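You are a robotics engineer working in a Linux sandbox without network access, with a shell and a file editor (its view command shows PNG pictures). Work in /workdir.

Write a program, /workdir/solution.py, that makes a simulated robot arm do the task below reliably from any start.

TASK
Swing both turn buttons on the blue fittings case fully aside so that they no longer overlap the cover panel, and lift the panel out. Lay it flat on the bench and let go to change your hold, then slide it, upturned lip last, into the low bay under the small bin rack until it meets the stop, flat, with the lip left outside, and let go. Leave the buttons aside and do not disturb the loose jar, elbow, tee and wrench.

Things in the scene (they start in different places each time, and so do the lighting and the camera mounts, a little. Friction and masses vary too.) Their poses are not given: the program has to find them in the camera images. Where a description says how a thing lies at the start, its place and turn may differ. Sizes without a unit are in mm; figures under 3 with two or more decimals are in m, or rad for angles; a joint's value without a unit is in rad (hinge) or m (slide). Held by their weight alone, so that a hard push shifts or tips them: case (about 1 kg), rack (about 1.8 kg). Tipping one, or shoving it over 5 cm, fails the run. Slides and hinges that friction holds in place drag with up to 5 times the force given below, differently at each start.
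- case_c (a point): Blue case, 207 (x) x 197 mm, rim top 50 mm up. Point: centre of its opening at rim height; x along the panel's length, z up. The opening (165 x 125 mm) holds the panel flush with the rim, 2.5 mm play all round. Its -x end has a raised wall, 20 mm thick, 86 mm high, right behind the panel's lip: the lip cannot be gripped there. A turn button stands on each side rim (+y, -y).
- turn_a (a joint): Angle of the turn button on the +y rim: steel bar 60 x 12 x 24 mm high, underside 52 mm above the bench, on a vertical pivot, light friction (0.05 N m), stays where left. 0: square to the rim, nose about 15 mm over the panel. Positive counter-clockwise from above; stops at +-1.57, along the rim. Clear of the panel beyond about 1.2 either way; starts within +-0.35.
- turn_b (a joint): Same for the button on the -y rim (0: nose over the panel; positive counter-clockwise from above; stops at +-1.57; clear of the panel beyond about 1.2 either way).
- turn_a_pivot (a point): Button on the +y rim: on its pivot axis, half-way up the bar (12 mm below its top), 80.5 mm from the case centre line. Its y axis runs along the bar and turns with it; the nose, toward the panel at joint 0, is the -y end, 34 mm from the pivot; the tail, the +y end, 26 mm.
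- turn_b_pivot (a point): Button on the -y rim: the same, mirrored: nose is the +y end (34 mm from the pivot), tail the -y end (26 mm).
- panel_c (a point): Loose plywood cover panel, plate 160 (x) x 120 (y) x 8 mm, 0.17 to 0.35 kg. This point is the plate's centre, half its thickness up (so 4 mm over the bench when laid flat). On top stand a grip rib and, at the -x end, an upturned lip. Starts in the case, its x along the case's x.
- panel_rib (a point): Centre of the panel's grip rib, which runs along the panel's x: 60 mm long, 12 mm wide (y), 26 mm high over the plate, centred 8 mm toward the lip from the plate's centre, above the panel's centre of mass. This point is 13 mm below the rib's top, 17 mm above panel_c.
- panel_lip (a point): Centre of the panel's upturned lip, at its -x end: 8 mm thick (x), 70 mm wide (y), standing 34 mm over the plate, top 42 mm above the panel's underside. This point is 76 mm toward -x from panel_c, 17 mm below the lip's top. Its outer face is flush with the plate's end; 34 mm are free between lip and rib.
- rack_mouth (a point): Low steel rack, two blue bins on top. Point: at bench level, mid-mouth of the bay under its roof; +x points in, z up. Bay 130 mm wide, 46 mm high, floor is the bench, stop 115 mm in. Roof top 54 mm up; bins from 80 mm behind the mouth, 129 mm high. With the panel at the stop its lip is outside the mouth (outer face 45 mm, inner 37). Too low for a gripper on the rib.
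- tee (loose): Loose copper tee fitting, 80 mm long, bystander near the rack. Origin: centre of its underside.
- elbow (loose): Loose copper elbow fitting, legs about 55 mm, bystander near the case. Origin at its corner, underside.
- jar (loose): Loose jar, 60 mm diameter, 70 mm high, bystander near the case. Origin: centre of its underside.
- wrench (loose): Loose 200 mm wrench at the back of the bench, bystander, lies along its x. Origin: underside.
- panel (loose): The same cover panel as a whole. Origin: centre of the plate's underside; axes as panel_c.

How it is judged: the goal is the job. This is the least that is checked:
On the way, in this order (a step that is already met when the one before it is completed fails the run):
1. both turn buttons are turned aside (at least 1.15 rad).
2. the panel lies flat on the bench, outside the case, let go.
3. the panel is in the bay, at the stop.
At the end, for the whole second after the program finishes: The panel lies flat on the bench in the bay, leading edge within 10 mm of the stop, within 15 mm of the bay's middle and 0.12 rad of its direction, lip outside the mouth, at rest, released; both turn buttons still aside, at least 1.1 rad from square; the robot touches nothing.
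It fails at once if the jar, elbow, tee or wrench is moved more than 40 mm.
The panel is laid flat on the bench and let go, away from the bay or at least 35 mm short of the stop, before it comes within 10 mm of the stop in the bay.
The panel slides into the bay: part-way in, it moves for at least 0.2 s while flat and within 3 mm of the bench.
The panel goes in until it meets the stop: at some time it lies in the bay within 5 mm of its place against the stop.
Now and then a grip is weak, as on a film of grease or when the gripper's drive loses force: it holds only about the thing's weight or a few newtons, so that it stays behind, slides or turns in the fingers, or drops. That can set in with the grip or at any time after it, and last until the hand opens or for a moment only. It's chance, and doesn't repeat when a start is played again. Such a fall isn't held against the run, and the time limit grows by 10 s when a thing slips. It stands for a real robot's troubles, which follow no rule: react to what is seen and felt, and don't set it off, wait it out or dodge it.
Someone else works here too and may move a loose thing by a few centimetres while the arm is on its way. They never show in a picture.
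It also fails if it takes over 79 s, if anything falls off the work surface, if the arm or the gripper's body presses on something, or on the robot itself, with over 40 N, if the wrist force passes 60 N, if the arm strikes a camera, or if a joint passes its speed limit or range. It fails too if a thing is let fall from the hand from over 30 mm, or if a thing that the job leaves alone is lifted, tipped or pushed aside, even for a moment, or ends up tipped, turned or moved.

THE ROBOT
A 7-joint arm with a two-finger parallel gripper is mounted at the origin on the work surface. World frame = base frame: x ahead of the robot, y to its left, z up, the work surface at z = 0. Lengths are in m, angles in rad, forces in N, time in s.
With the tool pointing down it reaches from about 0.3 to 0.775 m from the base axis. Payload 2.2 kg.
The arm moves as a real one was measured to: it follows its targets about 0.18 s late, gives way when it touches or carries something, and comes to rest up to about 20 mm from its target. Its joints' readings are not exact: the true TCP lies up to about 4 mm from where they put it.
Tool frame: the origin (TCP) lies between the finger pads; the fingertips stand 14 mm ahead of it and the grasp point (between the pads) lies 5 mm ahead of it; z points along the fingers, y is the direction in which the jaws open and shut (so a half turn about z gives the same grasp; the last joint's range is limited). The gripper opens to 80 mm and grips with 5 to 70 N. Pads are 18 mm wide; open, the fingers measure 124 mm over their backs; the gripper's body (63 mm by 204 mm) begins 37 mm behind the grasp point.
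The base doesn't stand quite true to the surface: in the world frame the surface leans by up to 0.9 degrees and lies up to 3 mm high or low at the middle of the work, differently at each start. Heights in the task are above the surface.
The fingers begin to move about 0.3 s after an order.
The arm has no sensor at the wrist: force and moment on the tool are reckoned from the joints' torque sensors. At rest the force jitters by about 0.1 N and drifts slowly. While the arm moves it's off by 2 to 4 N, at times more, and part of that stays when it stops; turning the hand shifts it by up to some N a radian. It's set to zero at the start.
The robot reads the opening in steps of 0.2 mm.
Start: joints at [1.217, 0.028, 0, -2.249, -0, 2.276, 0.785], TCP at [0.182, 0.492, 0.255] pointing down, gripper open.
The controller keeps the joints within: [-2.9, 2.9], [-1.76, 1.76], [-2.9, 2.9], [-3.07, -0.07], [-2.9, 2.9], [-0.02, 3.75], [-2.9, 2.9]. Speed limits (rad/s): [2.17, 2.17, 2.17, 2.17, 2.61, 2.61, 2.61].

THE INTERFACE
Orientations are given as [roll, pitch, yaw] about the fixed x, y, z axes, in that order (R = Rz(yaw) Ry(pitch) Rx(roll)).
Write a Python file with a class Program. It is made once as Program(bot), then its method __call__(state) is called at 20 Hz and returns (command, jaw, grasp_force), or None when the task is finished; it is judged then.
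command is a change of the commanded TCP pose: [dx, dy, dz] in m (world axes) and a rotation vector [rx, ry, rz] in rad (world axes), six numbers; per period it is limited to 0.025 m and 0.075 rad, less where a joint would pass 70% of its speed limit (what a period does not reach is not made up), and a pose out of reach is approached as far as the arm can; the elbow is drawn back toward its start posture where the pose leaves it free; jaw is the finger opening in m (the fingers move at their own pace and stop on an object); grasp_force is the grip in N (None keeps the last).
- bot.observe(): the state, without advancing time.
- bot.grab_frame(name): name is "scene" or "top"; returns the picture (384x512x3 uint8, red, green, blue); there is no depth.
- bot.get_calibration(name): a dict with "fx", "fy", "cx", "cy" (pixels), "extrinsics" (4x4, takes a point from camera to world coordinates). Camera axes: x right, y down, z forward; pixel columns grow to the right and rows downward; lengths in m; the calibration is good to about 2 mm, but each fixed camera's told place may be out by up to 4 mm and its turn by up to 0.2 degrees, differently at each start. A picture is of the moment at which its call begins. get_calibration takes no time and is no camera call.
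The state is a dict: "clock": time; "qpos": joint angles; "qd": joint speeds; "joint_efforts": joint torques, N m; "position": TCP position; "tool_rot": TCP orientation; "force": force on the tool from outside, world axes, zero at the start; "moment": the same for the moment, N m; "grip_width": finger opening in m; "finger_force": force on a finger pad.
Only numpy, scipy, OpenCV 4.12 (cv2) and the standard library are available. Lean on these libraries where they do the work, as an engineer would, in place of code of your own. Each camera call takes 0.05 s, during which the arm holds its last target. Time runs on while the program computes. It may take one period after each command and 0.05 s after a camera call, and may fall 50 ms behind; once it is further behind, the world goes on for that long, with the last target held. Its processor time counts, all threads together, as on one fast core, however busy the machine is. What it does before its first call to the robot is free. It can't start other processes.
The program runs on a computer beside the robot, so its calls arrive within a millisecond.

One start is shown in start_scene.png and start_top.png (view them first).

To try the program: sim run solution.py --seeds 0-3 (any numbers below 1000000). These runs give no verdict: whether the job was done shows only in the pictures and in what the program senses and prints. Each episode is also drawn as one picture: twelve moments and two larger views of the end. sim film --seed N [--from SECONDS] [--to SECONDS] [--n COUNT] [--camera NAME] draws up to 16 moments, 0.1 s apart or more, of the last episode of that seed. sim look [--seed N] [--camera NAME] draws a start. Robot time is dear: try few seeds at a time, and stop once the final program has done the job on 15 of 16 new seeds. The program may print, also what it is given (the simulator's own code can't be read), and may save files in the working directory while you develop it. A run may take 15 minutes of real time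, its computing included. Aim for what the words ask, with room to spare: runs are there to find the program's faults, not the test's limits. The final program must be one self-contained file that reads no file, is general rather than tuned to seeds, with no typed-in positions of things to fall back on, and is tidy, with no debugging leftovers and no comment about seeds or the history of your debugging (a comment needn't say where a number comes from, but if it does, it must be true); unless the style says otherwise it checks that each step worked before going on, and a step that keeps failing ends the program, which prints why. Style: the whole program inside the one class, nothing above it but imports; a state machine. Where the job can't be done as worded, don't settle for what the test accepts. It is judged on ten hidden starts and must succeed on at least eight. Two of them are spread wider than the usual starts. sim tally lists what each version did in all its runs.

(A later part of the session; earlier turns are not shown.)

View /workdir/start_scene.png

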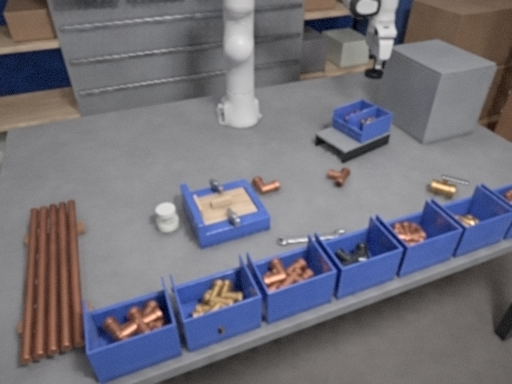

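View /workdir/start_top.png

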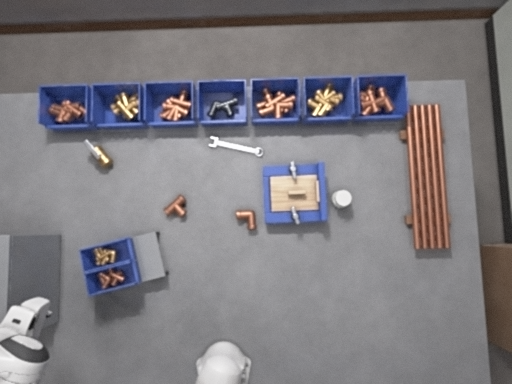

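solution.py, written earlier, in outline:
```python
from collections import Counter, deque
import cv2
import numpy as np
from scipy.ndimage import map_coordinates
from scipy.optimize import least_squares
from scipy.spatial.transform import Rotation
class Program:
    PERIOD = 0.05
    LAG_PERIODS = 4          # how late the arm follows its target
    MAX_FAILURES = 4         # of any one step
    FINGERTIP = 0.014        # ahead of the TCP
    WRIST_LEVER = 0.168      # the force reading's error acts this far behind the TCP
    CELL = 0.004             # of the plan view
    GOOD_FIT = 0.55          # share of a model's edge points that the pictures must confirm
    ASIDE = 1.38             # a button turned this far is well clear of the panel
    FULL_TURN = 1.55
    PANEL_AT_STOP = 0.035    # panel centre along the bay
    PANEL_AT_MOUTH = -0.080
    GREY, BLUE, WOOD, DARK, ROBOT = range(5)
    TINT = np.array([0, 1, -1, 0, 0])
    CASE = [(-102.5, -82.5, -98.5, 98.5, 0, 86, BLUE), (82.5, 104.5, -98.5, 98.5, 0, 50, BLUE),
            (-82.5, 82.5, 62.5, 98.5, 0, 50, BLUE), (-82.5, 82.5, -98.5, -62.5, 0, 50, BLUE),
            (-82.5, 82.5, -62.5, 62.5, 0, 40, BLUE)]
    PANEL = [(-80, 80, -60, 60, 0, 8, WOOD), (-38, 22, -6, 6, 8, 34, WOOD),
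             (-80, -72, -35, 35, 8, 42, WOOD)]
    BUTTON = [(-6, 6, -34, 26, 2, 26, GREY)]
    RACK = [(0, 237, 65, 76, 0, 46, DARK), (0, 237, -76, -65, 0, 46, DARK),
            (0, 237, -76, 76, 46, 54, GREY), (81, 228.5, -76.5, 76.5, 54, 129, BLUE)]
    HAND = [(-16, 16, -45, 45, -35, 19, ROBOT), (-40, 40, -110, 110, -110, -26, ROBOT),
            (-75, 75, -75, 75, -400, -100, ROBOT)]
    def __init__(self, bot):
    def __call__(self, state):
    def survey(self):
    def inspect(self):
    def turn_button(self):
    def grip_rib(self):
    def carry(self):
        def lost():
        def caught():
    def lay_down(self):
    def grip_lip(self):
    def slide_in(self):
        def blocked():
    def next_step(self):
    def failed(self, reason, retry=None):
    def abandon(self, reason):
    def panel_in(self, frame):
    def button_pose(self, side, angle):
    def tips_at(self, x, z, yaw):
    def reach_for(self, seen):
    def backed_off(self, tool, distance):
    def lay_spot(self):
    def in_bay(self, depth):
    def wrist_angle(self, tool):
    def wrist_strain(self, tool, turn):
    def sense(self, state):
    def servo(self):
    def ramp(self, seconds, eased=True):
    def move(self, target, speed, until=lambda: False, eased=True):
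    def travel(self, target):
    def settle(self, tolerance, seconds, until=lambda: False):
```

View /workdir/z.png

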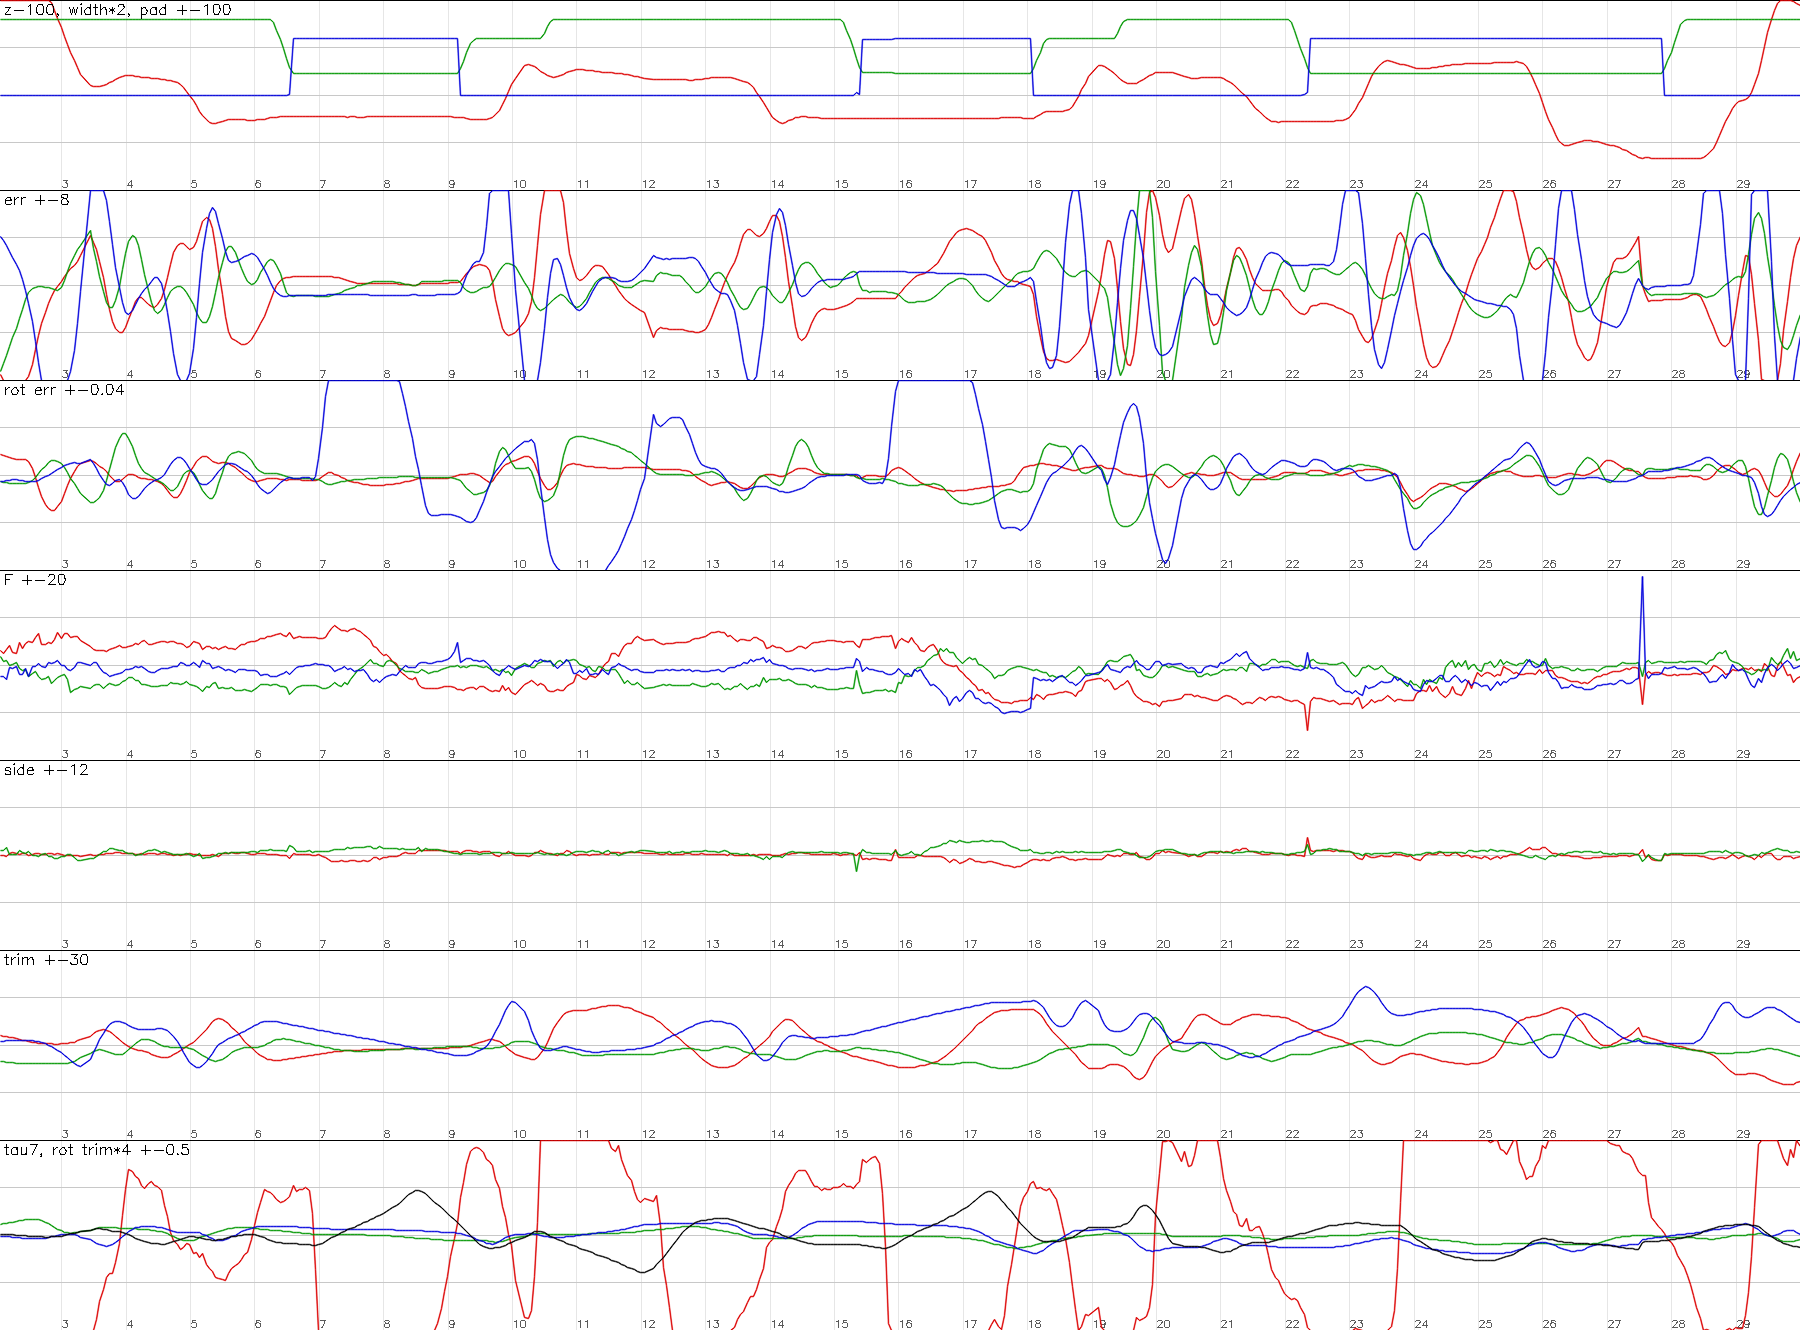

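```bash
cd /workdir; cat > off.py <<'E'
import pickle,numpy as np,cv2
from solution import *
np.set_printoptions(precision=3,suppress=True,linewidth=170)
class Bot:
    def __init__(s,i): s.d=pickle.load(open(f'data/s{i}.pkl','rb'))
    def grab_frame(s,c): return s.d[c][0]
    def get_calibration(s,c): return s.d[c+'_cal']
    def observe(s): return s.d['st']
def shots(n):
    cams,S=pickle.load(open(f'data/r_0.{n}.pkl','rb'))
    for s in S:
        p=Program(Bot(0));p.cameras=cams
        for c in cams:p.bot.d[c]=[s['pics'][c]]
        p.take_pictures();p.__dict__.update(s);yield p
def rect(p,T,cam='top',r=.05,n=200):
    t=np.linspace(-r,r,n);x,y=np.meshgrid(t,-t)
    return cv2.remap(p.pictures[cam],(p.project(cam,p.apply(T,np.dstack([x,y,0*x])))+p.case_shifts[cam]).astype(np.float32),None,cv2.INTER_CUBIC).clip(0,255).astype(np.uint8)[...,::-1]
E
cat > t4.py <<'E'
from off import *
P=[p for p in shots(43841) if p.state=='inspect']
for i in range(14):
    p=Program(Bot(i));p.take_pictures();p.find_case();P.append(p)
o=[np.hstack([rect(p,p.case@p.pose(0,s*.0805,.074)) for s in(1,-1)]) for p in P]
cv2.imwrite('z.png',np.vstack([np.hstack(o[k:k+4]) for k in range(0,16,4)]))
E
python3 t4.py
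```

View /workdir/z.png

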